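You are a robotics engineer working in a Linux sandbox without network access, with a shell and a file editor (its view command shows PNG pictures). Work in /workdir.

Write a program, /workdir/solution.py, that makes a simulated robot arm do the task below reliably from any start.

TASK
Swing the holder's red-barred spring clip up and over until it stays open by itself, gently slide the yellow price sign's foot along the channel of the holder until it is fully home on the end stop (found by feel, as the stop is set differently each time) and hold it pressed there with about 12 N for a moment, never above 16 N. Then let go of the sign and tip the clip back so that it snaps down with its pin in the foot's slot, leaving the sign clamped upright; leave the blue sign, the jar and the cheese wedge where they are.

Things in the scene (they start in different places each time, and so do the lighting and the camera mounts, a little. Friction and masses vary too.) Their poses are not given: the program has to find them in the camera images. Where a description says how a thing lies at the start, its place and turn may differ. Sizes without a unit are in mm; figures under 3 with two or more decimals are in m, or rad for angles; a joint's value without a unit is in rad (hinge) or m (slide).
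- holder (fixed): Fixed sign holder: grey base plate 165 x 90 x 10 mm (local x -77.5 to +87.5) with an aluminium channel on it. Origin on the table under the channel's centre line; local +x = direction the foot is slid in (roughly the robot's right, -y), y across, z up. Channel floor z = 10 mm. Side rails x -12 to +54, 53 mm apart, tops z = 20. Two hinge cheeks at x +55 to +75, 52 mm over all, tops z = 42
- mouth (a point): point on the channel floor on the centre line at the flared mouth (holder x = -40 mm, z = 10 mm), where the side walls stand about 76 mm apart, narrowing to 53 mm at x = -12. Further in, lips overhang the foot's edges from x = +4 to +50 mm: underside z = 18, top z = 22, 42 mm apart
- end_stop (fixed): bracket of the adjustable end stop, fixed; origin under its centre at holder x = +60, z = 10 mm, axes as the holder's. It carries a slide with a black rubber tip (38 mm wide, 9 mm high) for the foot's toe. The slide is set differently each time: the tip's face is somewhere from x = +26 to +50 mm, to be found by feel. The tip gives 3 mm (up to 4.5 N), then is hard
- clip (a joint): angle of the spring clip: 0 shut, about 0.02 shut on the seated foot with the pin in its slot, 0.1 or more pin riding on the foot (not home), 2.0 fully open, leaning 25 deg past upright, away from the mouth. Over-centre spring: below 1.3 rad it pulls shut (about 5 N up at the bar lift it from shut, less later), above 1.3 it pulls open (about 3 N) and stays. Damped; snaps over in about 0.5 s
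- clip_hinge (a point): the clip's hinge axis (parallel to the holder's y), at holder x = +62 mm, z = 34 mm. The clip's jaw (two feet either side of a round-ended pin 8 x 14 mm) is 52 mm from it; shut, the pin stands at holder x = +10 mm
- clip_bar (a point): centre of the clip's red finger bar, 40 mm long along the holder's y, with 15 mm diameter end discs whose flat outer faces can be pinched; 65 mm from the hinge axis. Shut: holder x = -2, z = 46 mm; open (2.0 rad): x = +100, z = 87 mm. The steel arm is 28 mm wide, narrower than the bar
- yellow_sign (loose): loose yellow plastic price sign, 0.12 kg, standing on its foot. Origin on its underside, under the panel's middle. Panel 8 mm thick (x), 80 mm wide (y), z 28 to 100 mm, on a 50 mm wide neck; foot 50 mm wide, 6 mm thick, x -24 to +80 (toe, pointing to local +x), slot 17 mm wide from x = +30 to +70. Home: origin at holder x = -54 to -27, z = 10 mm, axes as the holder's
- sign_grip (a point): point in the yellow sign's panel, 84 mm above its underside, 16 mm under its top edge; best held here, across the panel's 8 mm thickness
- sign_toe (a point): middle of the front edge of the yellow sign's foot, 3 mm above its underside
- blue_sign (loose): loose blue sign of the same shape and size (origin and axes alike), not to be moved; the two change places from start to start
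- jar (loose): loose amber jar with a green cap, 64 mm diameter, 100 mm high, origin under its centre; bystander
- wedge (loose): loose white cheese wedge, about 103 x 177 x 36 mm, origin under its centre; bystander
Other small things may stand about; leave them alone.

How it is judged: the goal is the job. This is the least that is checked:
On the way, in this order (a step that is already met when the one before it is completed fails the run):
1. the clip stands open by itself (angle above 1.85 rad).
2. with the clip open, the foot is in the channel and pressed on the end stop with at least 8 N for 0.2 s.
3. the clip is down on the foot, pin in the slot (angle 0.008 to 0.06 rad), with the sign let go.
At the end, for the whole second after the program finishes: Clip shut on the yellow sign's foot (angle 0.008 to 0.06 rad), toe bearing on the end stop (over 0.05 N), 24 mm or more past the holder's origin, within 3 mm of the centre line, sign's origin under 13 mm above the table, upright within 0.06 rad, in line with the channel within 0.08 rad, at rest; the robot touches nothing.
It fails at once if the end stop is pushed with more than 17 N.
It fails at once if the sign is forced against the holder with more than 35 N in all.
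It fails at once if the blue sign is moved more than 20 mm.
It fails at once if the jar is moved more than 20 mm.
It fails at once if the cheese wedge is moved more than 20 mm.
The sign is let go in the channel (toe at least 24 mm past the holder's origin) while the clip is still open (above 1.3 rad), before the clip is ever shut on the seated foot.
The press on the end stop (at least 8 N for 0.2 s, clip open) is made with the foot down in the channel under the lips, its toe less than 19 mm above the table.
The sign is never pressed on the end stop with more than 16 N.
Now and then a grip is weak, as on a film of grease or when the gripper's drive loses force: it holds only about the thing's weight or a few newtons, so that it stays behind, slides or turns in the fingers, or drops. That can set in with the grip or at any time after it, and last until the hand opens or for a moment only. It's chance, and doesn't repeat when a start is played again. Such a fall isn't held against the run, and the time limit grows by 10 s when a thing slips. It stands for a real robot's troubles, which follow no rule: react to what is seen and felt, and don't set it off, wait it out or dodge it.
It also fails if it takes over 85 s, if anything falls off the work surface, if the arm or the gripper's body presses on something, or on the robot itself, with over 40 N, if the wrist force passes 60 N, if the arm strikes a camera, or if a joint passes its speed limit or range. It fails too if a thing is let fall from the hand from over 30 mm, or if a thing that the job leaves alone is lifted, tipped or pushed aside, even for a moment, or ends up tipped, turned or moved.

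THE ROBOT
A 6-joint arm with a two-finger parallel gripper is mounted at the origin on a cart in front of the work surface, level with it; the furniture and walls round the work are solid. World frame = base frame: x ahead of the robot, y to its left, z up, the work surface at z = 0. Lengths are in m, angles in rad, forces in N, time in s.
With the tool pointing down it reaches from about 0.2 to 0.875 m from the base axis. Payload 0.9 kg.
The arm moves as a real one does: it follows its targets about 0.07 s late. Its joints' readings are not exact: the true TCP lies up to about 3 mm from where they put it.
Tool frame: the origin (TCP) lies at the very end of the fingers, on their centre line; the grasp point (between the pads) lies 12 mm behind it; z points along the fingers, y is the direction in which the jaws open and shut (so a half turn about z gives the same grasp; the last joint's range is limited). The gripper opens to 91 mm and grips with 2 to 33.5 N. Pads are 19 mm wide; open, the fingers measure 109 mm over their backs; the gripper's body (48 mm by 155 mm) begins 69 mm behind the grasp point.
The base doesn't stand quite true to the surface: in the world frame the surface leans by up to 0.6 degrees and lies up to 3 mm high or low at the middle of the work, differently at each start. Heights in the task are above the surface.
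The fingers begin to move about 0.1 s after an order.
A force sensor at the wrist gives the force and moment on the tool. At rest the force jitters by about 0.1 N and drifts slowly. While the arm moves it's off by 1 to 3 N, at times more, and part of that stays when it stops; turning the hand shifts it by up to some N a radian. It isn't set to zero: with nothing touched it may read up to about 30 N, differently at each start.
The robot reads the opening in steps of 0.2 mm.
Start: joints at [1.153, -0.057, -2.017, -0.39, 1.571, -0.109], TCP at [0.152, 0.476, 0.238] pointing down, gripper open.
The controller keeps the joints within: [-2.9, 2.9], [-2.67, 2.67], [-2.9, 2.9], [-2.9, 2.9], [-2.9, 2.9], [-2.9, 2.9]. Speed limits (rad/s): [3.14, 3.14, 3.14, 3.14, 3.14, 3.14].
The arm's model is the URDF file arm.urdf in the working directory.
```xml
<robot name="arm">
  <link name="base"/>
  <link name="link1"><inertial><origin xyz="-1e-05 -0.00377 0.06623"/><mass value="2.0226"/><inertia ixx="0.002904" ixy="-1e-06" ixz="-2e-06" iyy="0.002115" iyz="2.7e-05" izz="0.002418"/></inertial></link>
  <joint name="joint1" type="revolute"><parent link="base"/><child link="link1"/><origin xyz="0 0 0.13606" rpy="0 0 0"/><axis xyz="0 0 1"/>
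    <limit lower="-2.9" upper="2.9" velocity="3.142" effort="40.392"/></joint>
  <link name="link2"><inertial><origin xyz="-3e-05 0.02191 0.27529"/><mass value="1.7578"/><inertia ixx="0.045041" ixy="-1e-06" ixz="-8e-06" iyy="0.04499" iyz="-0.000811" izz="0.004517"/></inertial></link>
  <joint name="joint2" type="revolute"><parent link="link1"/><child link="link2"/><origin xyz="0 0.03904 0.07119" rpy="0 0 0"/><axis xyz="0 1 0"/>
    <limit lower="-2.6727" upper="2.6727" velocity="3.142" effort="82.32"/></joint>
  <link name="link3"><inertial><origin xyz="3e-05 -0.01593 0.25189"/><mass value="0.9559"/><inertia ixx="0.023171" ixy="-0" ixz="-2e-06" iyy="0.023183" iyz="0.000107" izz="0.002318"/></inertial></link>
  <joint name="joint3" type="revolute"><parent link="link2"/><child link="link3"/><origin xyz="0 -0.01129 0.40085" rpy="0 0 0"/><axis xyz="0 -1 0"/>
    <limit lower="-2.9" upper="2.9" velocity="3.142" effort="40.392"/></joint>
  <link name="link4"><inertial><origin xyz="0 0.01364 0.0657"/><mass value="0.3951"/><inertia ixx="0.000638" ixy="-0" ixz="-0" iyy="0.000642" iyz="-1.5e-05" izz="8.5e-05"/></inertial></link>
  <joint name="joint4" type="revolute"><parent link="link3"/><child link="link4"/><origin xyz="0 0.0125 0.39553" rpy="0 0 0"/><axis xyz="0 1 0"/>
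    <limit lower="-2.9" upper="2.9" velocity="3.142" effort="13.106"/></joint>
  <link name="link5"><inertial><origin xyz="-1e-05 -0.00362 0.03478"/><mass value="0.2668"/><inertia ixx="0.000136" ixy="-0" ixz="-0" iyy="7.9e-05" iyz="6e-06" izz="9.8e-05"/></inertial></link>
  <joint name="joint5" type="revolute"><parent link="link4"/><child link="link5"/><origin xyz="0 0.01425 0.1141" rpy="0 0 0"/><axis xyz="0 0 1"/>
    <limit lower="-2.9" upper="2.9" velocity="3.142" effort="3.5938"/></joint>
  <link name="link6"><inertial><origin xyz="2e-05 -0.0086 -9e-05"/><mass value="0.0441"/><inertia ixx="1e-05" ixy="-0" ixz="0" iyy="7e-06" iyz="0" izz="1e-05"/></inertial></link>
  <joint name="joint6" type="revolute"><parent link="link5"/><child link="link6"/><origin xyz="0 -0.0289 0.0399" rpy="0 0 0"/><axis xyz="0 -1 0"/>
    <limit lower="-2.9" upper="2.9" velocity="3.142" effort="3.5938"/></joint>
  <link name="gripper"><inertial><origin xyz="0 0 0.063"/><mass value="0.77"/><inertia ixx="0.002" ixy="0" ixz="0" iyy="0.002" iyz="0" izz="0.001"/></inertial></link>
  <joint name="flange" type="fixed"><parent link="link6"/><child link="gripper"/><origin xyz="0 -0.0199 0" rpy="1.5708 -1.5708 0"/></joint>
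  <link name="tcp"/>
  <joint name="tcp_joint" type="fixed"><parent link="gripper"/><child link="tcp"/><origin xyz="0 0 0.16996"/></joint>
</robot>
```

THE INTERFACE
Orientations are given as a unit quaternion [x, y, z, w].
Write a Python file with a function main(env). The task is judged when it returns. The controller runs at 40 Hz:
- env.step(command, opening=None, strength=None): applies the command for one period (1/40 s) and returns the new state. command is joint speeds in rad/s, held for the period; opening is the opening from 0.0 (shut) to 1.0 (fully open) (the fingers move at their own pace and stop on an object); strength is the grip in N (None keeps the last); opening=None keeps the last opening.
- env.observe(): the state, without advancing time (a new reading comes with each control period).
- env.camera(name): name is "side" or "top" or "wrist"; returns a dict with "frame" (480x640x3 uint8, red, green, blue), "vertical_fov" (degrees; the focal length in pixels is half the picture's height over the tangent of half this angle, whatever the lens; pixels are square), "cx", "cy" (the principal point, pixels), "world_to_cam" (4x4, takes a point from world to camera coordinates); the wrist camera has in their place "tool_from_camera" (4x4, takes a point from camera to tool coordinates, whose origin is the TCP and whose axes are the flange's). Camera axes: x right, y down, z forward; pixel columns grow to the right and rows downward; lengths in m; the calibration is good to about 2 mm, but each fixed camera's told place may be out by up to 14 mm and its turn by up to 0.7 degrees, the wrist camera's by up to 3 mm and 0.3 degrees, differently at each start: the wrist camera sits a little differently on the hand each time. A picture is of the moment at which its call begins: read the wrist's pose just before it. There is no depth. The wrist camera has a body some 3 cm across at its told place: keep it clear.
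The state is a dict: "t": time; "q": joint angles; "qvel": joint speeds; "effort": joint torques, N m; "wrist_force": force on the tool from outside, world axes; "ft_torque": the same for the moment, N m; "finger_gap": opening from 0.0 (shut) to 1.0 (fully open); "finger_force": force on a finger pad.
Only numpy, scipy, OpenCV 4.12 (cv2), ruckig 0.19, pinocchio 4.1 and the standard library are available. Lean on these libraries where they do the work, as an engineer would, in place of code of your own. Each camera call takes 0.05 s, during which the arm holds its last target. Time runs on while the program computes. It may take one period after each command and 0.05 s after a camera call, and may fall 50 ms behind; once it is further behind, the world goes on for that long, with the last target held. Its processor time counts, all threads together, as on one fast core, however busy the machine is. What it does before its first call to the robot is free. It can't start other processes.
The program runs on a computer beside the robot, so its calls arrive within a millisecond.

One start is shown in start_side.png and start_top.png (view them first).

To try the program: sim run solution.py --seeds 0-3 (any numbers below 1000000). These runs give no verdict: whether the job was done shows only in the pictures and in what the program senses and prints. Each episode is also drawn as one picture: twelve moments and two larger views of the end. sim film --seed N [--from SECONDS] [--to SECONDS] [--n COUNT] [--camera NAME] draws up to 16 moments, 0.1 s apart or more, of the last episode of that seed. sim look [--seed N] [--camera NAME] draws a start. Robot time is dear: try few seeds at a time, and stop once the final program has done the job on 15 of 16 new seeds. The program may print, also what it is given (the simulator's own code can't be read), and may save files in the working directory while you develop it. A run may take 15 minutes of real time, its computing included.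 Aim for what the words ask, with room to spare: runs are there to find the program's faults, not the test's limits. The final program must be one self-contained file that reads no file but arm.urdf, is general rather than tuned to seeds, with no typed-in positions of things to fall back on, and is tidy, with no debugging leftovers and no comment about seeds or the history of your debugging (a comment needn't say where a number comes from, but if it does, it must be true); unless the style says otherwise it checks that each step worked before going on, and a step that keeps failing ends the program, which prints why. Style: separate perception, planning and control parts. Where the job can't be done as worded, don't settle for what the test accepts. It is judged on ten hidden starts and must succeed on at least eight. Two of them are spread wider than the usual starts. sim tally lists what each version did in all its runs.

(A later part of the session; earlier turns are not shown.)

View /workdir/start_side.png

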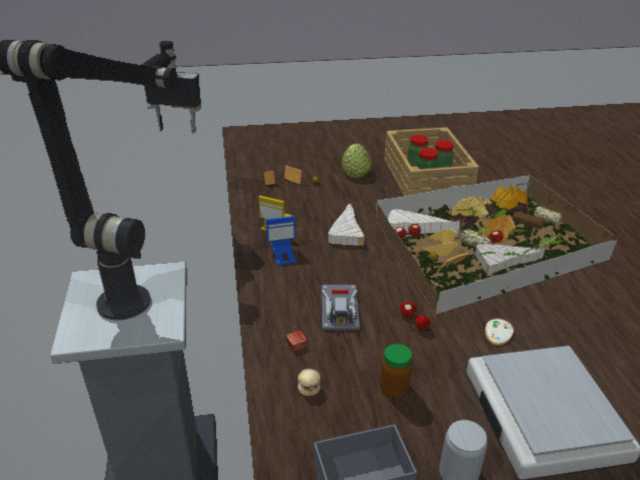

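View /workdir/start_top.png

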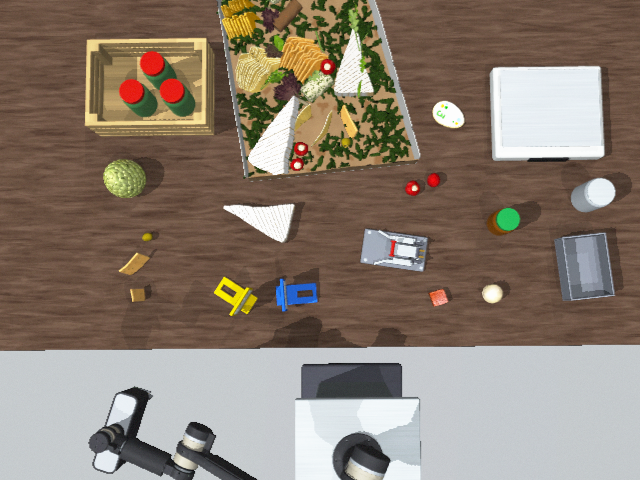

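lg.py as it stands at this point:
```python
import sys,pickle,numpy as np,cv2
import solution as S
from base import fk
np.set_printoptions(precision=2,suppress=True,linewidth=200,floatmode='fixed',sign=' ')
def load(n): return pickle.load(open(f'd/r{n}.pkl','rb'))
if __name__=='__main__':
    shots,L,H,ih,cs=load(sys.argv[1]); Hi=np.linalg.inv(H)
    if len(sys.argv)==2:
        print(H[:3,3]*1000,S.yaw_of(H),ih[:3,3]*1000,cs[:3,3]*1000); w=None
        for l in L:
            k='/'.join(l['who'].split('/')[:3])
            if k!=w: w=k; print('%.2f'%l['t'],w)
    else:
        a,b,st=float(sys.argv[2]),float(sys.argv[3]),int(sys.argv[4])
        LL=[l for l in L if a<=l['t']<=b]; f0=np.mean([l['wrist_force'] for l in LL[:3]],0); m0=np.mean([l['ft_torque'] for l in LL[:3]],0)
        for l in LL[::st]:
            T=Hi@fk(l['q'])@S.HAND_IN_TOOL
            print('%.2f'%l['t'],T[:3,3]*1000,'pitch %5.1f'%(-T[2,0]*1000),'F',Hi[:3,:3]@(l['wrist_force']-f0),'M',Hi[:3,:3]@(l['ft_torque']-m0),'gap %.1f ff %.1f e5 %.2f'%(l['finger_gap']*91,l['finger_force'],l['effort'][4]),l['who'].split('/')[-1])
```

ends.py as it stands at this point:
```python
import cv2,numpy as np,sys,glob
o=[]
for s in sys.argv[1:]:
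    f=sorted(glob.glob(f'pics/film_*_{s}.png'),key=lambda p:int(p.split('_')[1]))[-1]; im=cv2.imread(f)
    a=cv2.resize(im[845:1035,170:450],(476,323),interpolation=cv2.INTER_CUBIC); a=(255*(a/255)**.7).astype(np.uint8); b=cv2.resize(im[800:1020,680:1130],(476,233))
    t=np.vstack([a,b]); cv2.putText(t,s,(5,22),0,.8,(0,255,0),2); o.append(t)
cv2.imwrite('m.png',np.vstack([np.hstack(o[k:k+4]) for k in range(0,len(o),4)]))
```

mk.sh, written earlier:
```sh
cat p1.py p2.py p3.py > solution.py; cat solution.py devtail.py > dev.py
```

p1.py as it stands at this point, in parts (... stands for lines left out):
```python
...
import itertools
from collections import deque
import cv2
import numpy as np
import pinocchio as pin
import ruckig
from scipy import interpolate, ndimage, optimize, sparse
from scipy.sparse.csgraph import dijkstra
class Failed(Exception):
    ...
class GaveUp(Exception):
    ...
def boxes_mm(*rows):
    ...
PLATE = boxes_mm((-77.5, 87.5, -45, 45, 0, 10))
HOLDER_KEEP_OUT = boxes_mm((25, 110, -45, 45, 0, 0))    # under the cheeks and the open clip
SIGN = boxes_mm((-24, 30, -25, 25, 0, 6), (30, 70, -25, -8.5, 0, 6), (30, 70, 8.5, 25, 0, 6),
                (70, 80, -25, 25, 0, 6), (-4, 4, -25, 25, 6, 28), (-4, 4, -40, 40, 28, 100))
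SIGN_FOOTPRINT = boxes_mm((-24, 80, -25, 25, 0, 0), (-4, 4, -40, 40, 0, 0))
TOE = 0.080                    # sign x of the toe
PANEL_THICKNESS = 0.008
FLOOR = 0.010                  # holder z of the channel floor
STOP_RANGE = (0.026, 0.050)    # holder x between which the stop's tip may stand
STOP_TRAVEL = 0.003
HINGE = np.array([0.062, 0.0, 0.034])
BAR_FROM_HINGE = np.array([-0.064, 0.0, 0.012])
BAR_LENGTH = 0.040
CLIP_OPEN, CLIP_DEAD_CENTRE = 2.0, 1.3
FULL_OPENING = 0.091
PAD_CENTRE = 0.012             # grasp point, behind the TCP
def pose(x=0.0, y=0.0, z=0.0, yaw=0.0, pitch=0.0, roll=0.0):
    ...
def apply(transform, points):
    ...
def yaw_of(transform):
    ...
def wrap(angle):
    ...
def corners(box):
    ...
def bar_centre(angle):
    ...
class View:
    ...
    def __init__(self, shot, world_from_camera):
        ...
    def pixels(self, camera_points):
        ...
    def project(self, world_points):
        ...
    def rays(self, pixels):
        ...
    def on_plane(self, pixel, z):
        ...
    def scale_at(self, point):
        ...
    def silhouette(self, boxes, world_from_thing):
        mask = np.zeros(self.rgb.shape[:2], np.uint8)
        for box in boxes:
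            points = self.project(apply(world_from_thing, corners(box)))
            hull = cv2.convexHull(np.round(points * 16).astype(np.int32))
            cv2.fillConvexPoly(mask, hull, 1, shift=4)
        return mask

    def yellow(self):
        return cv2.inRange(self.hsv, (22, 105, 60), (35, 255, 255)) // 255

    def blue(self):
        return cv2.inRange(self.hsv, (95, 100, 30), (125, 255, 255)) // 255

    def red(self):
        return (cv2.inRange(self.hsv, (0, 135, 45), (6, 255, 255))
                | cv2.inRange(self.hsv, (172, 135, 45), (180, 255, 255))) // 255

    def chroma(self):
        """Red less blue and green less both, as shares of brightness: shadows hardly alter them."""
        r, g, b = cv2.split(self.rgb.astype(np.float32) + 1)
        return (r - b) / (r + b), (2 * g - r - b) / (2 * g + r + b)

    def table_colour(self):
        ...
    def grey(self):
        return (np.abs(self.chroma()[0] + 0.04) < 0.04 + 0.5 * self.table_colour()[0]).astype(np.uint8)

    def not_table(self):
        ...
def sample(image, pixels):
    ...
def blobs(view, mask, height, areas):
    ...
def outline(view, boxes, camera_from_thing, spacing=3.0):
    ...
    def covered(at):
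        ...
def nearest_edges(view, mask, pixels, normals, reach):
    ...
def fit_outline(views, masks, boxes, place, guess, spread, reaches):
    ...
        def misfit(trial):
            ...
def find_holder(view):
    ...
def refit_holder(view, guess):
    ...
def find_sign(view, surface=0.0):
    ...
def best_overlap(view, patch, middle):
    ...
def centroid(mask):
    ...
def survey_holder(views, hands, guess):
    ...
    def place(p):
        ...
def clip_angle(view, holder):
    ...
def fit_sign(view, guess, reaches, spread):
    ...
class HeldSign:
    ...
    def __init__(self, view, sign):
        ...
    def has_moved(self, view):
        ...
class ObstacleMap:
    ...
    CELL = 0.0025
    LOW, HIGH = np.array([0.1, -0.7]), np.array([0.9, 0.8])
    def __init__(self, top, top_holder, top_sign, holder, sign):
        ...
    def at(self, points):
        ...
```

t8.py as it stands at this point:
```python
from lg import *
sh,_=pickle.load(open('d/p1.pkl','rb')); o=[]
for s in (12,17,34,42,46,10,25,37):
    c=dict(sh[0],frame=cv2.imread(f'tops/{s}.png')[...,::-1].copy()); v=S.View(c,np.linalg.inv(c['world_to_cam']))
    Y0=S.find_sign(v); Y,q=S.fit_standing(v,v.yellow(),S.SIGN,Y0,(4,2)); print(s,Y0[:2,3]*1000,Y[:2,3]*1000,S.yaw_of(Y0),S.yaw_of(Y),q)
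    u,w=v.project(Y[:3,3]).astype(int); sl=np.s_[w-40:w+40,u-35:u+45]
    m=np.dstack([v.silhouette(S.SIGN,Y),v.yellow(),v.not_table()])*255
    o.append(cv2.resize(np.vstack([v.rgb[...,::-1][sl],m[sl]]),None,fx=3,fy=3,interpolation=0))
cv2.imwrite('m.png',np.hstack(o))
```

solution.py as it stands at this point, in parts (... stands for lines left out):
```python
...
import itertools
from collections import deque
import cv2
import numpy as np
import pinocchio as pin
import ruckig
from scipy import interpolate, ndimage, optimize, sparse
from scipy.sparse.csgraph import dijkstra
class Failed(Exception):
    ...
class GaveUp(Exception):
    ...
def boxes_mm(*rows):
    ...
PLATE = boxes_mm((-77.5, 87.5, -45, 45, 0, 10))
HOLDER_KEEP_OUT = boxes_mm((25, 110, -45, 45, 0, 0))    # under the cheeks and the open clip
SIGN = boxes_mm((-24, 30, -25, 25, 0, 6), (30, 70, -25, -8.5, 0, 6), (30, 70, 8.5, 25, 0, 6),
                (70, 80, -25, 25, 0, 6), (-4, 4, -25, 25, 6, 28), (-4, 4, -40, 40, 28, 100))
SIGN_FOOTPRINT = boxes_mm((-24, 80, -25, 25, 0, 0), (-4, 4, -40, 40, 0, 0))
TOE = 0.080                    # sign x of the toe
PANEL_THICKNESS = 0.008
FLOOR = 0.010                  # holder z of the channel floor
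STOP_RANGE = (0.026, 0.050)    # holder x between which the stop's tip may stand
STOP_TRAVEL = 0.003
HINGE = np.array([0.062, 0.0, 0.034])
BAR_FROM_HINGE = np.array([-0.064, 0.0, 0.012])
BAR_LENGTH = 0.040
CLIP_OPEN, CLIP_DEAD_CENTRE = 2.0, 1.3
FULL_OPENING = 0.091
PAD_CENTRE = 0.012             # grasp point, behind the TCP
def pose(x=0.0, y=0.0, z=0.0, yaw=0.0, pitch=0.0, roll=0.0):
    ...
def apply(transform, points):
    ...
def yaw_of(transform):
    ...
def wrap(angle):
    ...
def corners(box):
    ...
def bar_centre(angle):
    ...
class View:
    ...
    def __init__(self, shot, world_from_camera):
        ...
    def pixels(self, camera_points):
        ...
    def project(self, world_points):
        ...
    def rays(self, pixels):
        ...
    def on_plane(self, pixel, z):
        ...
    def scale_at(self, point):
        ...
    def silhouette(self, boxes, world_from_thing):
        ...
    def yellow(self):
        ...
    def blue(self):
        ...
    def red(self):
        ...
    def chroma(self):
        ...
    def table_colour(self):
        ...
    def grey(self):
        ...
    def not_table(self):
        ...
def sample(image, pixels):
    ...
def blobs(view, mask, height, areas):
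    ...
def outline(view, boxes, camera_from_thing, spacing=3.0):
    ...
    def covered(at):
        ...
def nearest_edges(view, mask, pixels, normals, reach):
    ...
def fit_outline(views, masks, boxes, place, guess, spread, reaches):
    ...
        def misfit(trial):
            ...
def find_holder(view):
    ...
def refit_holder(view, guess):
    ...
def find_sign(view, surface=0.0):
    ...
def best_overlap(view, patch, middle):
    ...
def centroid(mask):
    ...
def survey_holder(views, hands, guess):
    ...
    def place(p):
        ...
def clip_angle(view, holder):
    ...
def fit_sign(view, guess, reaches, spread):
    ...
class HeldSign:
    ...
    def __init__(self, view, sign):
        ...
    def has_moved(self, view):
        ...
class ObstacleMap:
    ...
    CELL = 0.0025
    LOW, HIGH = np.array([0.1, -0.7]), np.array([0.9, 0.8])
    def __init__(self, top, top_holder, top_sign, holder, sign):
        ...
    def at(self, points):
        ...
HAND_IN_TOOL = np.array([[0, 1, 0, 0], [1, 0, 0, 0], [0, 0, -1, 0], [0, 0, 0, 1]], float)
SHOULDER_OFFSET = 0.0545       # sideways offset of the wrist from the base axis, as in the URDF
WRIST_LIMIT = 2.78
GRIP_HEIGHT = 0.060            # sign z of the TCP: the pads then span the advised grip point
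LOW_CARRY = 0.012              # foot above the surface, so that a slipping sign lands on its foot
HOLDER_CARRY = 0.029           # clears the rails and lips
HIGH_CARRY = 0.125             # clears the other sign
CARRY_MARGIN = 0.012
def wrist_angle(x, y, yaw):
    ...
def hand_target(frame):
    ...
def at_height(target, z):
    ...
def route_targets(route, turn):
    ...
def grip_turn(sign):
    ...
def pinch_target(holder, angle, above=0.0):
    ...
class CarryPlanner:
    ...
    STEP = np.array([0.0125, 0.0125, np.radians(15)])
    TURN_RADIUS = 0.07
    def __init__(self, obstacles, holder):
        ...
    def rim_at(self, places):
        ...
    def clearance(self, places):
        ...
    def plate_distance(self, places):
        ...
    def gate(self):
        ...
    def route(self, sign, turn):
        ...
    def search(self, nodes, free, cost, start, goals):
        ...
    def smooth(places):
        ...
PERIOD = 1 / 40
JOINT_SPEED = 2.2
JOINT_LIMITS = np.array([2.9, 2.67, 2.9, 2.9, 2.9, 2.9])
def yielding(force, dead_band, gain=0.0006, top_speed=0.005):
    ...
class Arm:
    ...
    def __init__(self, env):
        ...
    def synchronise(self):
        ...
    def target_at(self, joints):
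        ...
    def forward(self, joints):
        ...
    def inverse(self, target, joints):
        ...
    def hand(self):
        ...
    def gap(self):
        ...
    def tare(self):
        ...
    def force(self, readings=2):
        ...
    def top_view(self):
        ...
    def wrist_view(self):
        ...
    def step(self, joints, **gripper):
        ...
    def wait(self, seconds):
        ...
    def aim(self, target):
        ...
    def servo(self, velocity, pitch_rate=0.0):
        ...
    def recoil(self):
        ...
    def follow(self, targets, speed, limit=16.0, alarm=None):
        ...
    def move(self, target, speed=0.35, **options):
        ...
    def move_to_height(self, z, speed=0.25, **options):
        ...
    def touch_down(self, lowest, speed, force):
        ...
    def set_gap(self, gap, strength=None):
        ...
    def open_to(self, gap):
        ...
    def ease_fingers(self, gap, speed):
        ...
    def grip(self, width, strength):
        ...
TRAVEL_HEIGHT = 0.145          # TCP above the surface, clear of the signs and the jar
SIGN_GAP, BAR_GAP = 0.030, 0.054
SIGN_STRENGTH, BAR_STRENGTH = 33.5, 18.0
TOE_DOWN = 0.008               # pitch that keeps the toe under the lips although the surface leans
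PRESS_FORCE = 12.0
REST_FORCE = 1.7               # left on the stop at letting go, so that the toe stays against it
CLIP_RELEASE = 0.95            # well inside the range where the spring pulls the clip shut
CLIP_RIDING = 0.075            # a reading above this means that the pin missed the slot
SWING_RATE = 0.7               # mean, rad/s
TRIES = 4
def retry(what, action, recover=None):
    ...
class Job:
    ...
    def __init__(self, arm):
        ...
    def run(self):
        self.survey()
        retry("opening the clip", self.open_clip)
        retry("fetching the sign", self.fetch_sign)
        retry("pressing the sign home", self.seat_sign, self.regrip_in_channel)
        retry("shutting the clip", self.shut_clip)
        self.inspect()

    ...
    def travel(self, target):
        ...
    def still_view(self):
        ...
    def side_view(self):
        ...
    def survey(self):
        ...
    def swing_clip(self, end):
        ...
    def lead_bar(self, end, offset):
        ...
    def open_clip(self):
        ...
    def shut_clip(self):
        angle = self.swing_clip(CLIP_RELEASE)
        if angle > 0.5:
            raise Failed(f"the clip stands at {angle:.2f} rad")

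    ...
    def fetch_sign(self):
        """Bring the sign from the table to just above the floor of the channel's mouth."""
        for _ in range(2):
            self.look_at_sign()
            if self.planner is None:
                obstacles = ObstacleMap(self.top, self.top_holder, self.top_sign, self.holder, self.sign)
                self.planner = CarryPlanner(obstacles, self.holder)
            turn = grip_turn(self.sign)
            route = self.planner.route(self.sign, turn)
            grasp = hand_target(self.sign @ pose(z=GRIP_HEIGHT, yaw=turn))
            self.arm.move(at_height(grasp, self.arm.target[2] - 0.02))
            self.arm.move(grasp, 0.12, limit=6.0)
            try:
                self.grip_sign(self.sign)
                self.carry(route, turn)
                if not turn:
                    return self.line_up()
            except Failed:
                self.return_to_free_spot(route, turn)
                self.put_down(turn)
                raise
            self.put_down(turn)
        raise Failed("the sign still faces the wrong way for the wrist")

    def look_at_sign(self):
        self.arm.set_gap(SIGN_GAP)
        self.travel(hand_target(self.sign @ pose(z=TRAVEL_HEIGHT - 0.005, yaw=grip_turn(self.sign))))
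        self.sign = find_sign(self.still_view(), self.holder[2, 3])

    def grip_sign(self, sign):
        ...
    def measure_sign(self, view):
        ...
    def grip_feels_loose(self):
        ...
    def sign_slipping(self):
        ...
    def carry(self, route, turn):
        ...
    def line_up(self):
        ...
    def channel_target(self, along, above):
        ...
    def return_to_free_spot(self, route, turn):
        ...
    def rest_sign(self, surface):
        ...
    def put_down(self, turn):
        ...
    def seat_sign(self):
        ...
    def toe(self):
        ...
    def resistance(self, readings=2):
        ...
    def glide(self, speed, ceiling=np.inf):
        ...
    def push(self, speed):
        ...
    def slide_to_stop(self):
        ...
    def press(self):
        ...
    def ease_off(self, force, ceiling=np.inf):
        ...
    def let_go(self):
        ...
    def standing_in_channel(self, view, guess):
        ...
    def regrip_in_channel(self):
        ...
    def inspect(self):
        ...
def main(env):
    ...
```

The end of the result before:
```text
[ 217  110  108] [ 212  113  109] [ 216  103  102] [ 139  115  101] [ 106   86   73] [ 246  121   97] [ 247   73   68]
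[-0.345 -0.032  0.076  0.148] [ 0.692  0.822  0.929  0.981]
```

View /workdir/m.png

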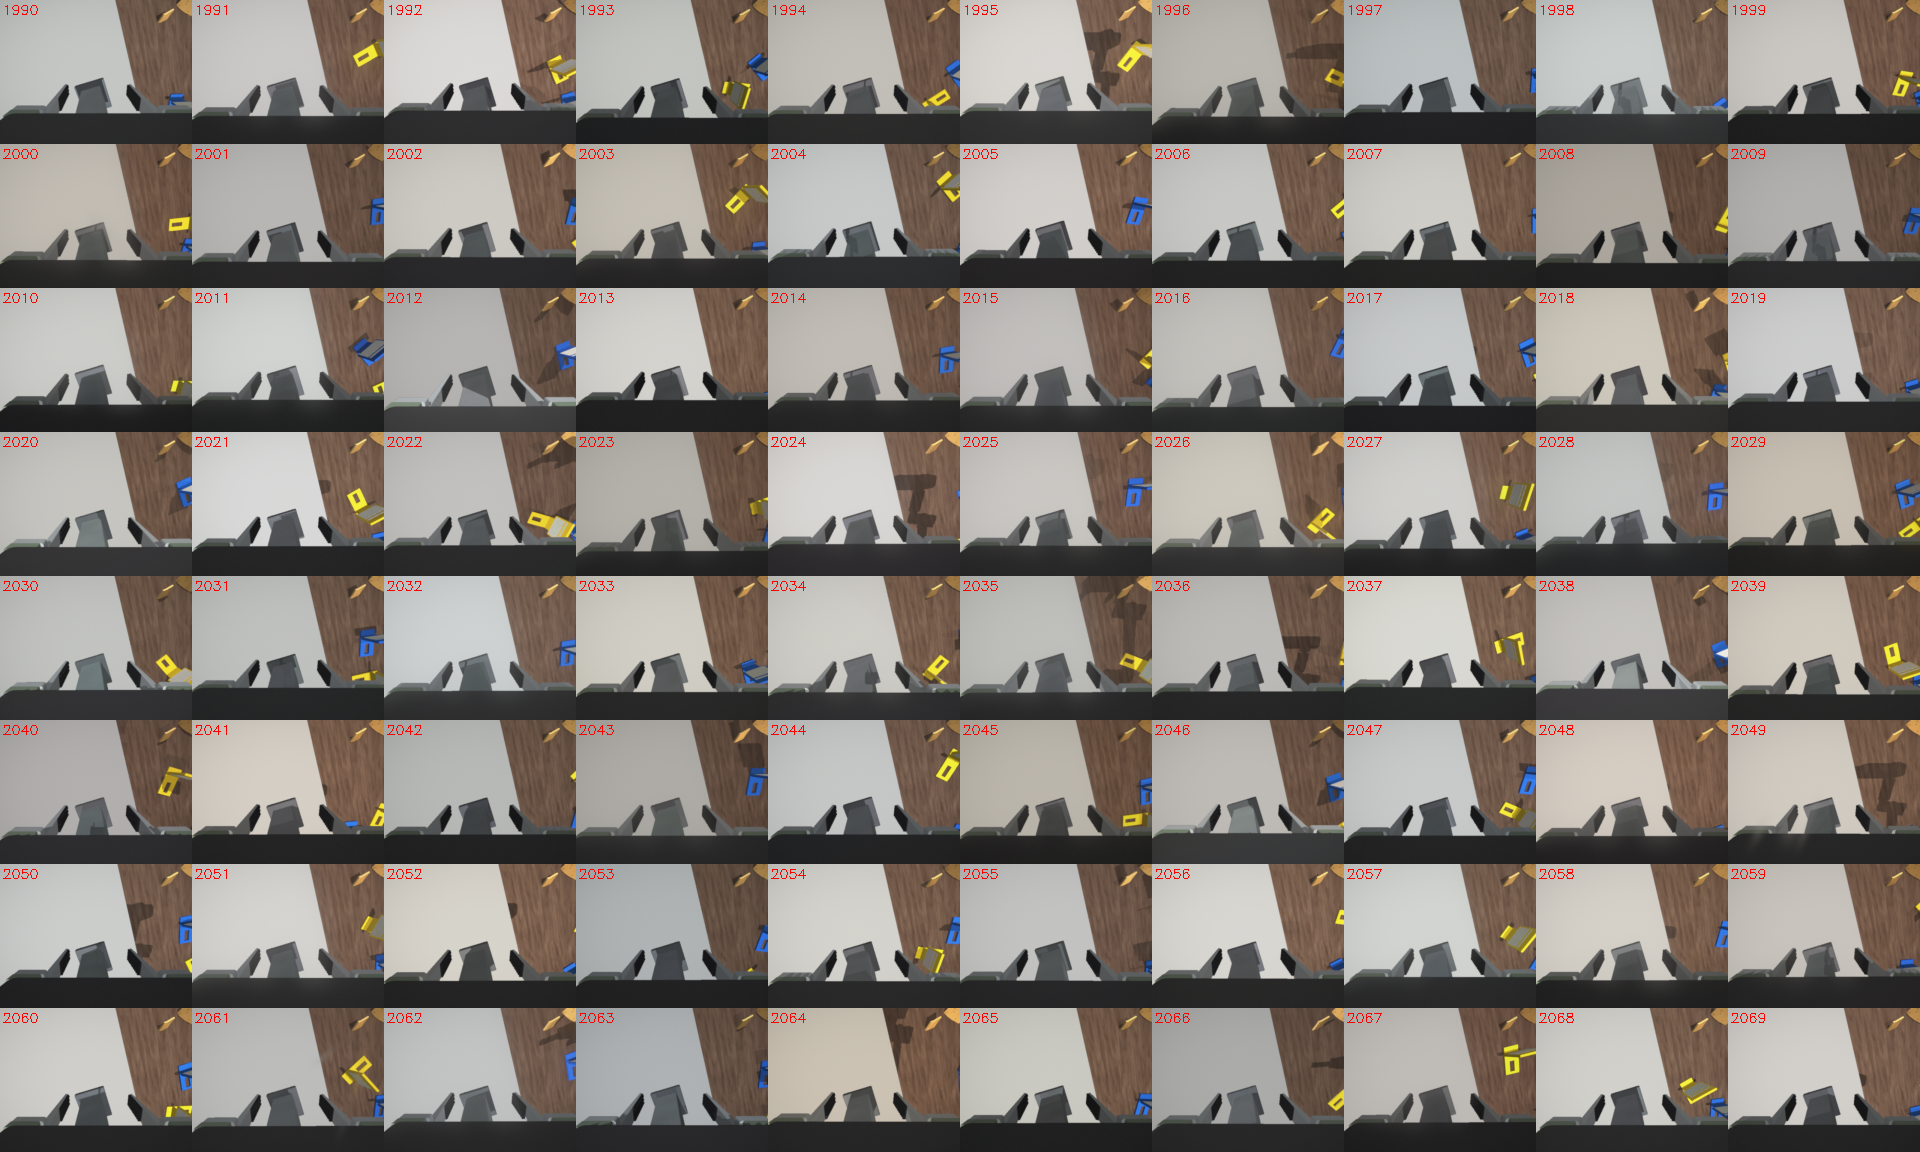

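```bash
cd /workdir; python3 - <<'E'
def sub(s,a,b):
    assert s.count(a)==1,(a,s.count(a)); return s.replace(a,b)
s=open('p1.py').read()
a=s.index("    def yellow("); b=s.index("    def chroma(")
s=s[:a]+'''    def coloured(self, hue, tolerance, strength):
        """Pixels of this hue (0 to 180) whose channels differ by more than the strength.
        Unlike saturation, that difference survives glare on the lens."""
        r, g, b = cv2.split(self.rgb)
        difference = cv2.max(cv2.max(r, g), b) - cv2.min(cv2.min(r, g), b)
        near = (np.abs((np.arange(256) - hue + 90) % 180 - 90) <= tolerance).astype(np.uint8)
        return cv2.LUT(self.hsv[..., 0], near) & (difference > strength)

    def yellow(self):
        return self.coloured(28, 6, 55)

    def blue(self):
        return self.coloured(110, 15, 55)

    def red(self):
        return self.coloured(179, 6, 55)

'''+s[b:]
s=sub(s,"0.04 + 0.5 * self","0.04 + 0.4 * self")
open('p1.py','w').write(s)
E
sh mk.sh; cat > t12.py <<'E'
from lg import *
np.set_printoptions(precision=2); rng=np.random.default_rng(1)
fs=S.fit_sign; rec=[]
def spy(*a):
    r=fs(*a); rec.append(r[1]); return r
S.fit_sign=spy
yy,xx=np.mgrid[:480,:640]
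def haze(f,k):
    if not k: return f
    f=f.astype(np.float32); w=k*np.exp(-((xx-330)**2+(yy-270)**2)/2/130**2)[...,None]
    return np.clip(f*(1-w*.6)+w*(.6*cv2.GaussianBlur(f,(0,0),35)+110),0,255).astype(np.uint8)
for k in (0,.35,.6):
  print('haze',k)
  for n in range(3,14):
    shots,L,H,ih,cs=load(n); hand=lambda c:fk(c['q'])@S.HAND_IN_TOOL
    def view(c,cs=cs): return S.View(dict(c,frame=haze(c['frame'],k)),hand(c)@cs@S.HAND_IN_TOOL@c['tool_from_camera'])
    try:
        a=view(shots[1],np.eye(4)); r=S.find_holder(a)
        if n==13: print(n,'found',S.clip_angle(a,r)); continue
        T,_=S.survey_holder([a,view(shots[2],np.eye(4))],[hand(shots[1]),hand(shots[2])],r)
        o=S.clip_angle(view([s for s in shots if 'open_clip' in s['who']][-1]),H); sh=S.clip_angle(view([s for s in shots if 'shut_clip' in s['who']][-1]),H)
        rec.clear(); Y=S.find_sign(view([s for s in shots if 'look_at_sign' in s['who']][-1]),H[2,3]); q=max(rec); rec.clear()
        i=max(i for i,s in enumerate(shots) if s['who']=='fetch_sign/grip_sign'); v=view(shots[i]); Y2,_=S.fit_sign(v,Y,(10,4,2),[.002,.005,.002,.02,.005,.02]); h=S.HeldSign(v,Y2); m=[]
        for s in shots[i+1:]:
            if 'fetch' in s['who']: v=view(s); d,f=S.nearest_edges(v,v.yellow(),h.pixels,h.normals,4); m.append(np.mean(f&(np.abs(d)<1.5)))
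        G=[s for s in shots if 'let_go' in s['who']][-2:]; b4,_=S.fit_sign(view(G[0]),hand(G[0])@ih,(10,4,2),[.002,.005,.002,.02,.005,.02])
        af=S.Job.standing_in_channel(None,view(G[1]),b4); e=view(shots[-1]); S.Job.standing_in_channel(None,e,af)
        print(n,(T-H)[:3,3]*1e3,'open %.2f shut %.2f final %.3f'%(o,sh,S.clip_angle(e,S.refit_holder(e,H))-S.clip_angle(a,S.refit_holder(a,H))),'sign %.2f z %.1f held %.2f'%(q,(Y-H)[2,3]*1e3,min(m)),np.array(rec))
    except S.Failed as e: print(n,'FAIL',e)
sh,_=pickle.load(open('d/p1.pkl','rb'))
for k in (0,.4):
  B=[];hi=0
  for s in range(0,240,1 if k==0 else 4):
    c=dict(sh[0],frame=haze(cv2.imread(f'tops/{s}.png')[...,::-1].copy(),k)); v=S.View(c,np.linalg.inv(c['world_to_cam'])); rec.clear()
    try:
        H=S.find_holder(v); Y=S.find_sign(v); B.append(sorted(rec+[0])[::-1][:2]); hi+=S.CarryPlanner(S.ObstacleMap(v,H,Y,H,Y),H).route(Y,S.grip_turn(Y))[:,2].max()>.1
    except S.Failed as e: print(s,e)
  B=np.array(B); print('top haze',k,len(B),B[:,0].min(),B[:,1].max(),'high',hi)
E
python3 t12.py
```

```text
haze 0
3 [-0.01 -0.02  0.12] open 2.02 shut 0.04 final 0.055 sign 0.83 z 4.5 held 0.96 [ 0.68  0.55  0.52  0.47]
4 [-0.01  0.01  0.35] open 1.97 shut 0.19 final 0.050 sign 0.88 z -2.9 held 0.89 [ 0.78  0.62  0.68  0.53]
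5 [-0.01  0.01 -0.03] open 2.01 shut 0.42 final 0.050 sign 0.94 z 0.9 held 0.94 [ 0.75  0.59  0.64  0.51]
6 [-0.06 -0.21  0.80] open 2.00 shut 0.06 final 0.055 sign 0.96 z 6.2 held 0.99 [ 0.72  0.56  0.57  0.46]
7 [ 0.05 -0.01  0.44] open 1.99 shut 0.08 final 0.020 sign 0.94 z 1.7 held 0.92 [ 0.77  0.63  0.69  0.54]
8 [-0.03 -0.05 -0.00] open 2.00 shut 0.02 final 0.045 sign 0.99 z 1.5 held 0.93 [ 0.78  0.62  0.64  0.51]
9 [ 0.04  0.01  0.15] open 1.98 shut 0.12 final 0.035 sign 0.86 z 1.8 held 0.97 [ 0.72  0.59  0.71  0.52]
10 [ 0.03  0.00  0.10] open 1.98 shut 0.12 final 0.040 sign 0.86 z 1.7 held 0.98 [ 0.72  0.64  0.69  0.54]
11 [-0.06 -0.04  0.22] open 1.98 shut 0.07 final 0.020 sign 0.91 z -0.1 held 0.97 [ 0.72  0.58  0.64  0.50]
12 [-0.03 -0.02  0.13] open 2.02 shut 0.00 final 0.035 sign 0.86 z 4.5 held 0.99 [ 0.70  0.56  0.58  0.44]
13 found 0.025000000000000105
haze 0.35
3 [ 0.08  0.05 -0.53] open 2.02 shut 0.40 final 0.035 sign 0.83 z 4.5 held 0.96 [ 0.69  0.56  0.52  0.46]
4 [ 0.03  0.05  0.13] open 1.97 shut 0.13 final 0.020 sign 0.88 z -3.0 held 0.89 [ 0.77  0.62  0.67  0.53]
5 [-0.01  0.01 -0.31] open 2.01 shut 0.39 final 0.040 sign 0.94 z 0.8 held 0.93 [ 0.75  0.60  0.65  0.51]
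6 [-0.03 -0.03 -0.62] open 2.01 shut 0.05 final 0.035 sign 0.95 z 6.3 held 1.00 [ 0.73  0.55  0.57  0.47]
7 [ 0.01 -0.01  0.22] open 1.99 shut 0.08 final 0.045 sign 0.94 z 0.9 held 0.96 [ 0.75  0.62  0.69  0.54]
8 [-0.01 -0.03  0.10] open 2.00 shut -0.01 final 0.045 sign 0.99 z 1.4 held 0.90 [ 0.78  0.63  0.64  0.49]
9 [ 0.03  0.01  0.10] open 1.98 shut 0.08 final 0.040 sign 0.85 z 1.5 held 0.98 [ 0.72  0.59  0.71  0.50]
10 [ 0.02  0.00  0.03] open 1.98 shut 0.07 final 0.045 sign 0.85 z 1.4 held 0.98 [ 0.71  0.63  0.69  0.51]
11 [-0.02 -0.02  0.16] open 1.98 shut 0.37 final 0.045 sign 0.90 z -0.1 held 0.95 [ 0.73  0.58  0.67  0.51]
12 [-0.02 -0.03 -0.06] open 2.02 shut 0.03 final 0.055 sign 0.86 z 4.5 held 0.98 [ 0.70  0.56  0.62  0.44]
13 found 0.025000000000000105
haze 0.6
3 FAIL the clip's bar is not in sight
4 FAIL the clip's bar is not in sight
5 [-0.05 -0.03 -0.72] open 2.01 shut 0.42 final 0.055 sign 0.91 z 0.6 held 0.92 [ 0.74  0.59  0.68  0.51]
6 [-0.09 -0.08 -1.08] open 2.01 shut 0.05 final 0.180 sign 0.95 z 6.7 held 0.97 [ 0.72  0.56  0.57  0.45]
7 [ 0.01 -0.00 -0.03] open 1.98 shut 0.08 final 0.055 sign 0.94 z 0.5 held 0.93 [ 0.73  0.57  0.67  0.55]
8 FAIL the clip's bar is not in sight
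9 FAIL the clip's bar is not in sight
10 FAIL the clip's bar is not in sight
11 [-0.07  0.00 -0.97] open 1.98 shut 0.07 final 0.225 sign 0.89 z -0.5 held 0.95 [ 0.70  0.58  0.64  0.50]
12 FAIL the clip's bar is not in sight
13 found 0.03000000000000011
top haze 0 240 0.8932038834951457 0.673469387755102 high 2
top haze 0.4 60 0.9 0.55 high 1
```

```bash
cd /workdir; python3 - <<'E'
def sub(s,a,b):
    assert s.count(a)==1,(a,s.count(a)); return s.replace(a,b)
s=open('p1.py').read()
s=sub(s,"self.coloured(179, 6, 55)","self.coloured(179, 6, 45)")
open('p1.py','w').write(s)
s=open('p3.py').read()
s=sub(s,"if angle > 0.5:","if angle > CLIP_DEAD_CENTRE:")
s=sub(s,"        self.survey()\n",'        retry("locating the holder", self.survey)\n')
open('p3.py','w').write(s)
E
sh mk.sh; python3 t12.py | cut -c1-75 | grep -v '^[4-9] \['; md5sum solution.py; sim run solution.py --seeds 2000 | grep -v drawn; for s in 2061 2049 2026 2012; do sim run solution.py --seeds $s | grep -v -e drawn -e '^1 run' -e printed; done
```

```text
haze 0
3 [-0.01 -0.02  0.12] open 2.02 shut 0.04 final 0.055 sign 0.83 z 4.5 held 
10 [ 0.03  0.00  0.10] open 1.99 shut 0.12 final 0.035 sign 0.86 z 1.7 held
11 [-0.06 -0.04  0.22] open 1.98 shut 0.07 final 0.035 sign 0.91 z -0.1 hel
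12 [-0.03 -0.02  0.13] open 2.02 shut 0.00 final 0.030 sign 0.86 z 4.5 held
13 found 0.03000000000000011
haze 0.35
3 [ 0.08  0.05 -0.56] open 2.01 shut 0.40 final 0.035 sign 0.83 z 4.5 held 
10 [ 0.02  0.00  0.03] open 1.99 shut 0.07 final 0.050 sign 0.85 z 1.4 held
11 [-0.01 -0.02  0.15] open 1.98 shut 0.37 final 0.030 sign 0.90 z -0.1 hel
12 [-0.02 -0.03 -0.08] open 2.02 shut 0.03 final 0.040 sign 0.86 z 4.5 held
13 found 0.04000000000000012
haze 0.6
3 FAIL the clip's bar is not in sight
4 FAIL the clip's bar is not in sight
8 FAIL the clip's bar is not in sight
9 FAIL the clip's bar is not in sight
10 FAIL the clip's bar is not in sight
11 [-0.07  0.00 -0.96] open 1.98 shut 0.07 final 0.235 sign 0.89 z -0.5 hel
12 FAIL the clip's bar is not in sight
13 found 0.03000000000000011
top haze 0 240 0.8932038834951457 0.673469387755102 high 2
top haze 0.4 60 0.9 0.55 high 1
fc814895a297cce729ef983a739782c6  solution.py
seed 2000: ran (53.98 s, 0.6 s of it while the program computed)
  peaks (forces smoothed over 0.04 s; joint_speed as a share of its limit): {'wrist_N': 13.79, 'joint_speed': 0.71}
  printed:
    fetching the sign, try 1: the grip on the sign does not hold
    shutting the clip, try 1: the clip's bar is not in sight
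    swinging the clip: the bar is not between the pads
    stopped: the clip's bar is not in sight
1 run
seed 2061: ran (45.11 s, 0.78 s of it while the program computed)
  peaks (forces smoothed over 0.04 s; joint_speed as a share of its limit): {'wrist_N': 13.98, 'joint_speed': 0.71}
    done: pressed with 11.5 N, toe at 30 mm, clip at 0.03 rad
seed 2049: ran (54.03 s, 0.53 s of it while the program computed)
  peaks (forces smoothed over 0.04 s; joint_speed as a share of its limit): {'wrist_N': 15.07, 'joint_speed': 0.71}
    done: pressed with 12.5 N, toe at 50 mm, clip at 0.03 rad
seed 2026: ran (44.18 s, 0.41 s of it while the program computed)
  peaks (forces smoothed over 0.04 s; joint_speed as a share of its limit): {'wrist_N': 16.31, 'joint_speed': 0.71}
    stopped: the clip's bar is not in sight
seed 2012: ran (40.53 s, 0.56 s of it while the program computed)
  peaks (forces smoothed over 0.04 s; joint_speed as a share of its limit): {'wrist_N': 13.91, 'joint_speed': 0.7}
    done: pressed with 11.5 N, toe at 31 mm, clip at 0.04 rad
```

```bash
cd /workdir && cat p1.py
```

```bash
cd /workdir && cat p3.py
```

```bash
cd /workdir && cat p2.py; cat t12.py lg.py ends.py devtail.py; python3 ends.py 2000 2026 2061 2049 2012
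```

```text
"""Clamp the yellow price sign in the spring-clip holder.

Parts: geometry of the things, perception, planning, control, and the job itself.
Units are m, rad, N and s.
"""
import itertools
from collections import deque

import cv2
import numpy as np
import pinocchio as pin
import ruckig
from scipy import interpolate, ndimage, optimize, sparse
from scipy.sparse.csgraph import dijkstra


class Failed(Exception):
    """A step did not work, but may be tried again."""


class GaveUp(Exception):
    """A step keeps failing, or cannot be tried again."""


# ----------------------------------------------------------------------------
# Geometry
# ----------------------------------------------------------------------------

def boxes_mm(*rows):
    """Boxes given as (x0, x1, y0, y1, z0, z1) in mm, as an array [box, axis, low/high]."""
    return np.array(rows, float).reshape(-1, 3, 2) / 1000


PLATE = boxes_mm((-77.5, 87.5, -45, 45, 0, 10))
HOLDER_KEEP_OUT = boxes_mm((25, 110, -45, 45, 0, 0))    # under the cheeks and the open clip
SIGN = boxes_mm((-24, 30, -25, 25, 0, 6), (30, 70, -25, -8.5, 0, 6), (30, 70, 8.5, 25, 0, 6),
                (70, 80, -25, 25, 0, 6), (-4, 4, -25, 25, 6, 28), (-4, 4, -40, 40, 28, 100))
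SIGN_FOOTPRINT = boxes_mm((-24, 80, -25, 25, 0, 0), (-4, 4, -40, 40, 0, 0))
TOE = 0.080                    # sign x of the toe
PANEL_THICKNESS = 0.008
FLOOR = 0.010                  # holder z of the channel floor
STOP_RANGE = (0.026, 0.050)    # holder x between which the stop's tip may stand
STOP_TRAVEL = 0.003
HINGE = np.array([0.062, 0.0, 0.034])
BAR_FROM_HINGE = np.array([-0.064, 0.0, 0.012])
BAR_LENGTH = 0.040
CLIP_OPEN, CLIP_DEAD_CENTRE = 2.0, 1.3
FULL_OPENING = 0.091
PAD_CENTRE = 0.012             # grasp point, behind the TCP


def pose(x=0.0, y=0.0, z=0.0, yaw=0.0, pitch=0.0, roll=0.0):
    return pin.SE3(pin.rpy.rpyToMatrix(roll, pitch, yaw), np.array([x, y, z], float)).homogeneous


def apply(transform, points):
    return np.asarray(points) @ transform[:3, :3].T + transform[:3, 3]


def yaw_of(transform):
    return np.arctan2(transform[1, 0], transform[0, 0])


def wrap(angle):
    return (angle + np.pi) % (2 * np.pi) - np.pi


def corners(box):
    return np.array(list(itertools.product(*box)))


def bar_centre(angle):
    """Centre of the clip's bar in the holder's frame."""
    return HINGE + apply(pose(pitch=angle), BAR_FROM_HINGE)


# ----------------------------------------------------------------------------
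# Perception
# ----------------------------------------------------------------------------

class View:
    """One picture, with its camera's intrinsics and pose, and its colour masks."""

    def __init__(self, shot, world_from_camera):
        self.rgb = shot["frame"]
        self.focal = self.rgb.shape[0] / 2 / np.tan(np.radians(shot["vertical_fov"]) / 2)
        self.centre = np.array([shot["cx"], shot["cy"]])
        self.pose = world_from_camera
        self.hsv = cv2.cvtColor(self.rgb, cv2.COLOR_RGB2HSV)

    def pixels(self, camera_points):
        return self.focal * camera_points[..., :2] / camera_points[..., 2:] + self.centre

    def project(self, world_points):
        return self.pixels(apply(np.linalg.inv(self.pose), world_points))

    def rays(self, pixels):
        xy = (np.asarray(pixels, float) - self.centre) / self.focal
        return np.concatenate([xy, np.ones_like(xy[..., :1])], -1)

    def on_plane(self, pixel, z):
        ray, eye = self.pose[:3, :3] @ self.rays(pixel), self.pose[:3, 3]
        return eye + ray * (z - eye[2]) / ray[2]

    def scale_at(self, point):
        """Pixels per metre."""
        return self.focal / np.linalg.norm(point - self.pose[:3, 3])

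    def silhouette(self, boxes, world_from_thing):
        mask = np.zeros(self.rgb.shape[:2], np.uint8)
        for box in boxes:
            points = self.project(apply(world_from_thing, corners(box)))
            hull = cv2.convexHull(np.round(points * 16).astype(np.int32))
            cv2.fillConvexPoly(mask, hull, 1, shift=4)
        return mask

    def coloured(self, hue, tolerance, strength):
        """Pixels of this hue (0 to 180) whose channels differ by more than the strength.
        Unlike saturation, that difference survives glare on the lens."""
        r, g, b = cv2.split(self.rgb)
        difference = cv2.max(cv2.max(r, g), b) - cv2.min(cv2.min(r, g), b)
        near = (np.abs((np.arange(256) - hue + 90) % 180 - 90) <= tolerance).astype(np.uint8)
        return cv2.LUT(self.hsv[..., 0], near) & (difference > strength)

    def yellow(self):
        return self.coloured(28, 6, 55)

    def blue(self):
        return self.coloured(110, 15, 55)

    def red(self):
        return self.coloured(179, 6, 45)

    def chroma(self):
        """Red less blue and green less both, as shares of brightness: shadows hardly alter them."""
        r, g, b = cv2.split(self.rgb.astype(np.float32) + 1)
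        return (r - b) / (r + b), (2 * g - r - b) / (2 * g + r + b)

    def table_colour(self):
        """Median chroma and brightness of the wooden surface."""
        wood = cv2.inRange(self.hsv, (2, 35, 30), (18, 150, 220))[::4, ::4] > 0
        if wood.mean() < 0.05:
            raise Failed("the work surface is not in sight")
        return [np.median(a[::4, ::4][wood]) for a in (*self.chroma(), self.hsv[..., 2])]

    def grey(self):
        return (np.abs(self.chroma()[0] + 0.04) < 0.04 + 0.4 * self.table_colour()[0]).astype(np.uint8)

    def not_table(self):
        warmth, green = (cv2.GaussianBlur(a, (3, 3), 0) for a in self.chroma())
        table_warmth, table_green, table_value = self.table_colour()
        odd = ((warmth < 0.35 * table_warmth) | (warmth > table_warmth + 0.14)
               | (np.abs(green - table_green) > 0.06) | (self.hsv[..., 2] > 1.6 * table_value))
        return odd.astype(np.uint8)


def sample(image, pixels):
    pixels = pixels.astype(np.float32)
    return cv2.remap(image, pixels[..., 0], pixels[..., 1], cv2.INTER_LINEAR,
                     borderMode=cv2.BORDER_REPLICATE)


def blobs(view, mask, height, areas):
    """Centre (world) and pixels of each patch whose area, seen at that height, is in the range."""
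    count, labels, stats, centres = cv2.connectedComponentsWithStats(mask)
    for label in range(1, count):
        point = view.on_plane(centres[label], height)
        if areas[0] < stats[label, cv2.CC_STAT_AREA] / view.scale_at(point) ** 2 < areas[1]:
            yield point, labels == label


def outline(view, boxes, camera_from_thing, spacing=3.0):
    """Points of the model on its silhouette, with their outward normals in the picture."""
    points, along = [], []
    for box in boxes:
        for a, b in itertools.combinations(corners(box), 2):
            if np.count_nonzero(a - b) == 1:
                ends = view.pixels(apply(camera_from_thing, [a, b]))
                count = int(np.clip(np.linalg.norm(ends[1] - ends[0]) / spacing, 1, 100))
                points.append(a + np.outer((np.arange(count) + 0.5) / count, b - a))
                along.append(np.tile((b - a) * 1e-3, (count, 1)))
    points, along = np.vstack(points), np.vstack(along)
    pixels = view.pixels(apply(camera_from_thing, points))
    tangents = view.pixels(apply(camera_from_thing, points + along)) - pixels
    normals = tangents[:, ::-1] * [1, -1] / (np.linalg.norm(tangents, axis=1, keepdims=True) + 1e-12)
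    thing_from_camera = np.linalg.inv(camera_from_thing)

    def covered(at):
        rays = view.rays(at) @ thing_from_camera[:3, :3].T
        hits = (boxes - thing_from_camera[:3, 3, None])[None] / (rays[:, None, :, None] + 1e-12)
        return (hits.min(3).max(2) < hits.max(3).min(2)).any(1)

    ahead, behind = covered(pixels + 0.2 * normals), covered(pixels - 0.2 * normals)
    normals[ahead] *= -1
    in_picture = ((pixels > 4) & (pixels < np.array(view.rgb.shape[1::-1]) - 5)).all(1)
    keep = (ahead != behind) & in_picture
    return points[keep], pixels[keep], normals[keep]


def nearest_edges(view, mask, pixels, normals, reach):
    """Distance along each normal to where the mask ends, sharpened on the colour gradient."""
    steps = np.arange(-reach, reach + 0.25, 0.5)
    inside = sample(mask.astype(np.float32), pixels[:, None] + steps[:, None] * normals[:, None]) > 0.5
    ends = inside[:, :-1] & ~inside[:, 1:]
    middles = steps[:-1] + 0.25
    rough = middles[np.where(ends, np.abs(middles), np.inf).argmin(1)]
    near = rough[:, None] + np.arange(-2.5, 2.75, 0.5)
    colours = sample(view.rgb.astype(np.float32), pixels[:, None] + near[..., None] * normals[:, None])
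    weights = (np.diff(colours, axis=1) ** 2).sum(2) + 1e-6
    return ((near[:, :-1] + 0.25) * weights).sum(1) / weights.sum(1), ends.any(1)


def fit_outline(views, masks, boxes, place, guess, spread, reaches):
    """Fit a model's silhouette to the masks' edges.

    place(parameters) gives the model's pose in each view's camera frame; guess and spread are
    the prior. One more unknown takes up the blooming of bright edges, in pixels.
    Returns the parameters and the share of the outline that lies on an edge.
    """
    guess, spread = np.array(guess, float), np.array(spread, float)
    scaled, share = np.zeros(len(guess) + 1), 0.0
    for reach in reaches:
        matches, total = [], 0
        for view, mask, placed in zip(views, masks, place(guess + scaled[:-1] * spread)):
            points, pixels, normals = outline(view, boxes, placed)
            if len(points) < 20:
                return guess, 0.0
            distance, found = nearest_edges(view, mask, pixels, normals, reach)
            edges = pixels + distance[:, None] * normals
            matches.append((points[found], edges[found], normals[found]))
            total += len(points)

        def misfit(trial):
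            gaps = [((view.pixels(apply(placed, points)) - edges) * normals).sum(1) + trial[-1]
                    for view, placed, (points, edges, normals)
                    in zip(views, place(guess + trial[:-1] * spread), matches)]
            return np.concatenate(gaps + [trial])

        result = optimize.least_squares(misfit, scaled, loss="cauchy", f_scale=reach / 4, max_nfev=15)
        scaled = result.x
        share = np.count_nonzero(np.abs(result.fun[:-len(scaled)]) < 1.2) / total
    return guess + scaled[:-1] * spread, share


def find_holder(view):
    """The holder with its clip shut: a grey plate round a small red bar."""
    grey = view.grey().astype(np.float32)
    xs, ys = np.meshgrid(np.arange(-0.0925, 0.103, 0.005), np.arange(-0.06, 0.061, 0.005))
    grid = np.stack([xs, ys, np.full_like(xs, FLOOR)], -1)
    on_plate = (xs > PLATE[0, 0, 0]) & (xs < PLATE[0, 0, 1]) & (np.abs(ys) < PLATE[0, 1, 1])
    bar = bar_centre(0.0)
    best, best_score = None, 0.5
    for point, _ in blobs(view, view.red(), bar[2], (1e-4, 1e-3)):
        # The holder's x axis points roughly to the robot's right.
        for yaw in -np.pi / 2 + np.radians(np.arange(-75, 76, 5)):
            trial = pose(*point[:2], 0, yaw) @ pose(-bar[0])
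            seen = sample(grey, view.project(apply(trial, grid)))
            score = seen[on_plate].mean() - seen[~on_plate].mean()
            if score > best_score:
                best, best_score = trial, score
    if best is None:
        raise Failed("the holder is not in sight")
    return refit_holder(view, best)


def refit_holder(view, guess):
    """The holder's place and turn, from its plate's outline near the guess and at its height."""
    camera_from_guess = np.linalg.inv(view.pose) @ guess
    found, share = fit_outline([view], [view.grey()], PLATE, lambda p: [camera_from_guess @ pose(*p[:2], 0, p[2])],
                               np.zeros(3), [0.03, 0.03, 0.3], (8, 4, 2))
    if share < 0.3:
        raise Failed("the holder's plate does not fit the picture")
    return guess @ pose(*found[:2], 0, found[2])


def find_sign(view, surface=0.0):
    """The standing yellow sign: the yellow patch whose edges fit the sign's outline best."""
    yellow = view.yellow()
    joined = cv2.morphologyEx(yellow, cv2.MORPH_CLOSE, np.ones((9, 9), np.uint8))
    best, best_share = None, 0.55
    for point, patch in blobs(view, joined, surface + 0.02, (0.002, 0.02)):
        rough = best_overlap(view, yellow & patch, pose(*point[:2], surface))
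        sign, share = fit_sign(view, rough, (max(4, round(0.01 * view.scale_at(point))), 4, 2),
                               [0.02, 0.02, 0.002, 0.2, 0.005, 0.005])
        if share > best_share:
            best, best_share = pose(*sign[:3, 3], yaw_of(sign)), share
    if best is None:
        raise Failed("no standing yellow sign is in sight")
    return best


def best_overlap(view, patch, middle):
    """Of all turns of the sign about this spot, the one whose silhouette covers the patch best."""
    seen_at = view.on_plane(centroid(patch), middle[2, 3] + 0.02)
    trials = []
    for yaw in np.radians(np.arange(0, 360, 10)):
        trial = middle @ pose(yaw=yaw) @ pose(-0.02)
        drawn = view.silhouette(SIGN, trial)
        if drawn.any():
            trial[:3, 3] += seen_at - view.on_plane(centroid(drawn), seen_at[2])
            drawn = view.silhouette(SIGN, trial)
        trials.append((cv2.countNonZero(drawn & patch) / cv2.countNonZero(drawn | patch), trial))
    return max(trials, key=lambda scored: scored[0])[1]


def centroid(mask):
    moments = cv2.moments(mask, True)
    return np.array([moments["m10"], moments["m01"]]) / moments["m00"]


def survey_holder(views, hands, guess):
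    """Holder pose and the wrist camera's sideways offset, from views at different hand turns."""
    def place(p):
        shift = pose(p[4], p[5])
        return [np.linalg.inv(hand @ shift @ np.linalg.inv(hand) @ view.pose) @ pose(*p[:4])
                for view, hand in zip(views, hands)]

    found, share = fit_outline(views, [view.grey() for view in views], PLATE, place,
                               [*guess[:3, 3], yaw_of(guess), 0, 0],
                               [0.02, 0.02, 0.005, 0.1, 0.004, 0.004], (16, 8, 3, 2))
    if share < 0.5:
        raise Failed("the holder's plate does not fit the wrist views")
    return pose(*found[:4]), pose(found[4], found[5])


def clip_angle(view, holder):
    """The clip's angle, from where the red bar is seen on its arc."""
    angles = np.arange(-0.1, CLIP_OPEN + 0.15, 0.005)
    arc = view.project(apply(holder, [bar_centre(angle) for angle in angles]))
    contours, _ = cv2.findContours(view.red(), cv2.RETR_EXTERNAL, cv2.CHAIN_APPROX_SIMPLE)
    centres = [cv2.minAreaRect(contour)[0] for contour in contours if cv2.contourArea(contour) > 130]
    gaps = np.linalg.norm(np.reshape(centres, (-1, 1, 2)) - arc, axis=2)
    if gaps.size == 0 or gaps.min() > 12:
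        raise Failed("the clip's bar is not in sight")
    return angles[gaps.min(0).argmin()]


def fit_sign(view, guess, reaches, spread):
    """Pose of the sign near the guess, and the share of its outline that fits.

    The spread says how far x, y, z, yaw, pitch and roll may differ from the guess.
    """
    camera_from_guess = np.linalg.inv(view.pose) @ guess
    found, share = fit_outline([view], [view.yellow()], SIGN, lambda p: [camera_from_guess @ pose(*p)],
                               np.zeros(6), spread, reaches)
    return guess @ pose(*found), share


class HeldSign:
    """The sign's outline in the wrist picture, which stays put as long as the grip holds."""

    def __init__(self, view, sign):
        _, self.pixels, self.normals = outline(view, SIGN, np.linalg.inv(view.pose) @ sign)
        distance, found = nearest_edges(view, view.yellow(), self.pixels, self.normals, 3)
        self.pixels = (self.pixels + distance[:, None] * self.normals)[found]
        self.normals = self.normals[found]

    def has_moved(self, view):
        distance, found = nearest_edges(view, view.yellow(), self.pixels, self.normals, 4)
        return np.mean(found & (np.abs(distance) < 1.5)) < 0.7


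class ObstacleMap:
    """Distance to the nearest thing, or to the surface's edge, seen from the top camera.

    The top camera's told pose is rough, so its picture is pinned to the holder and the sign
    as the wrist camera found them. Of those two, only the holder's tall parts are obstacles.
    """
    CELL = 0.0025
    LOW, HIGH = np.array([0.1, -0.7]), np.array([0.9, 0.8])

    def __init__(self, top, top_holder, top_sign, holder, sign):
        own = top.silhouette(SIGN, top_sign) | top.silhouette(PLATE, top_holder)
        taken = top.not_table() & (1 - cv2.dilate(own, np.ones((7, 7), np.uint8))) | top.blue()
        taken = ndimage.binary_opening(taken, np.ones((2, 2))).astype(np.uint8)
        taken |= top.silhouette(HOLDER_KEEP_OUT, top_holder)

        a, b, seen_a, seen_b = (complex(*p[:2, 3]) for p in (holder, sign, top_holder, top_sign))
        xs, ys = np.meshgrid(*(np.arange(lo, hi, self.CELL) for lo, hi in zip(self.LOW, self.HIGH)),
                             indexing="ij")
        cells = xs + 1j * ys
        along = np.clip(((cells - a) / (b - a)).real, 0, 1)
        cells += (1 - along) * (seen_a - a) + along * (seen_b - b)
        blocked = np.zeros(xs.shape, np.uint8)
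        for height in (0.0, 0.03):
            blocked |= sample(taken, top.project(np.dstack([cells.real, cells.imag, xs * 0 + height])))
        blocked[[0, -1]] = blocked[:, [0, -1]] = 1
        self.distance = cv2.distanceTransform(1 - blocked, cv2.DIST_L2, 5) * self.CELL

    def at(self, points):
        cells = np.rint((points - self.LOW) / self.CELL).astype(int)
        return self.distance.take(np.ravel_multi_index(np.moveaxis(cells, -1, 0), self.distance.shape, "clip"))
```

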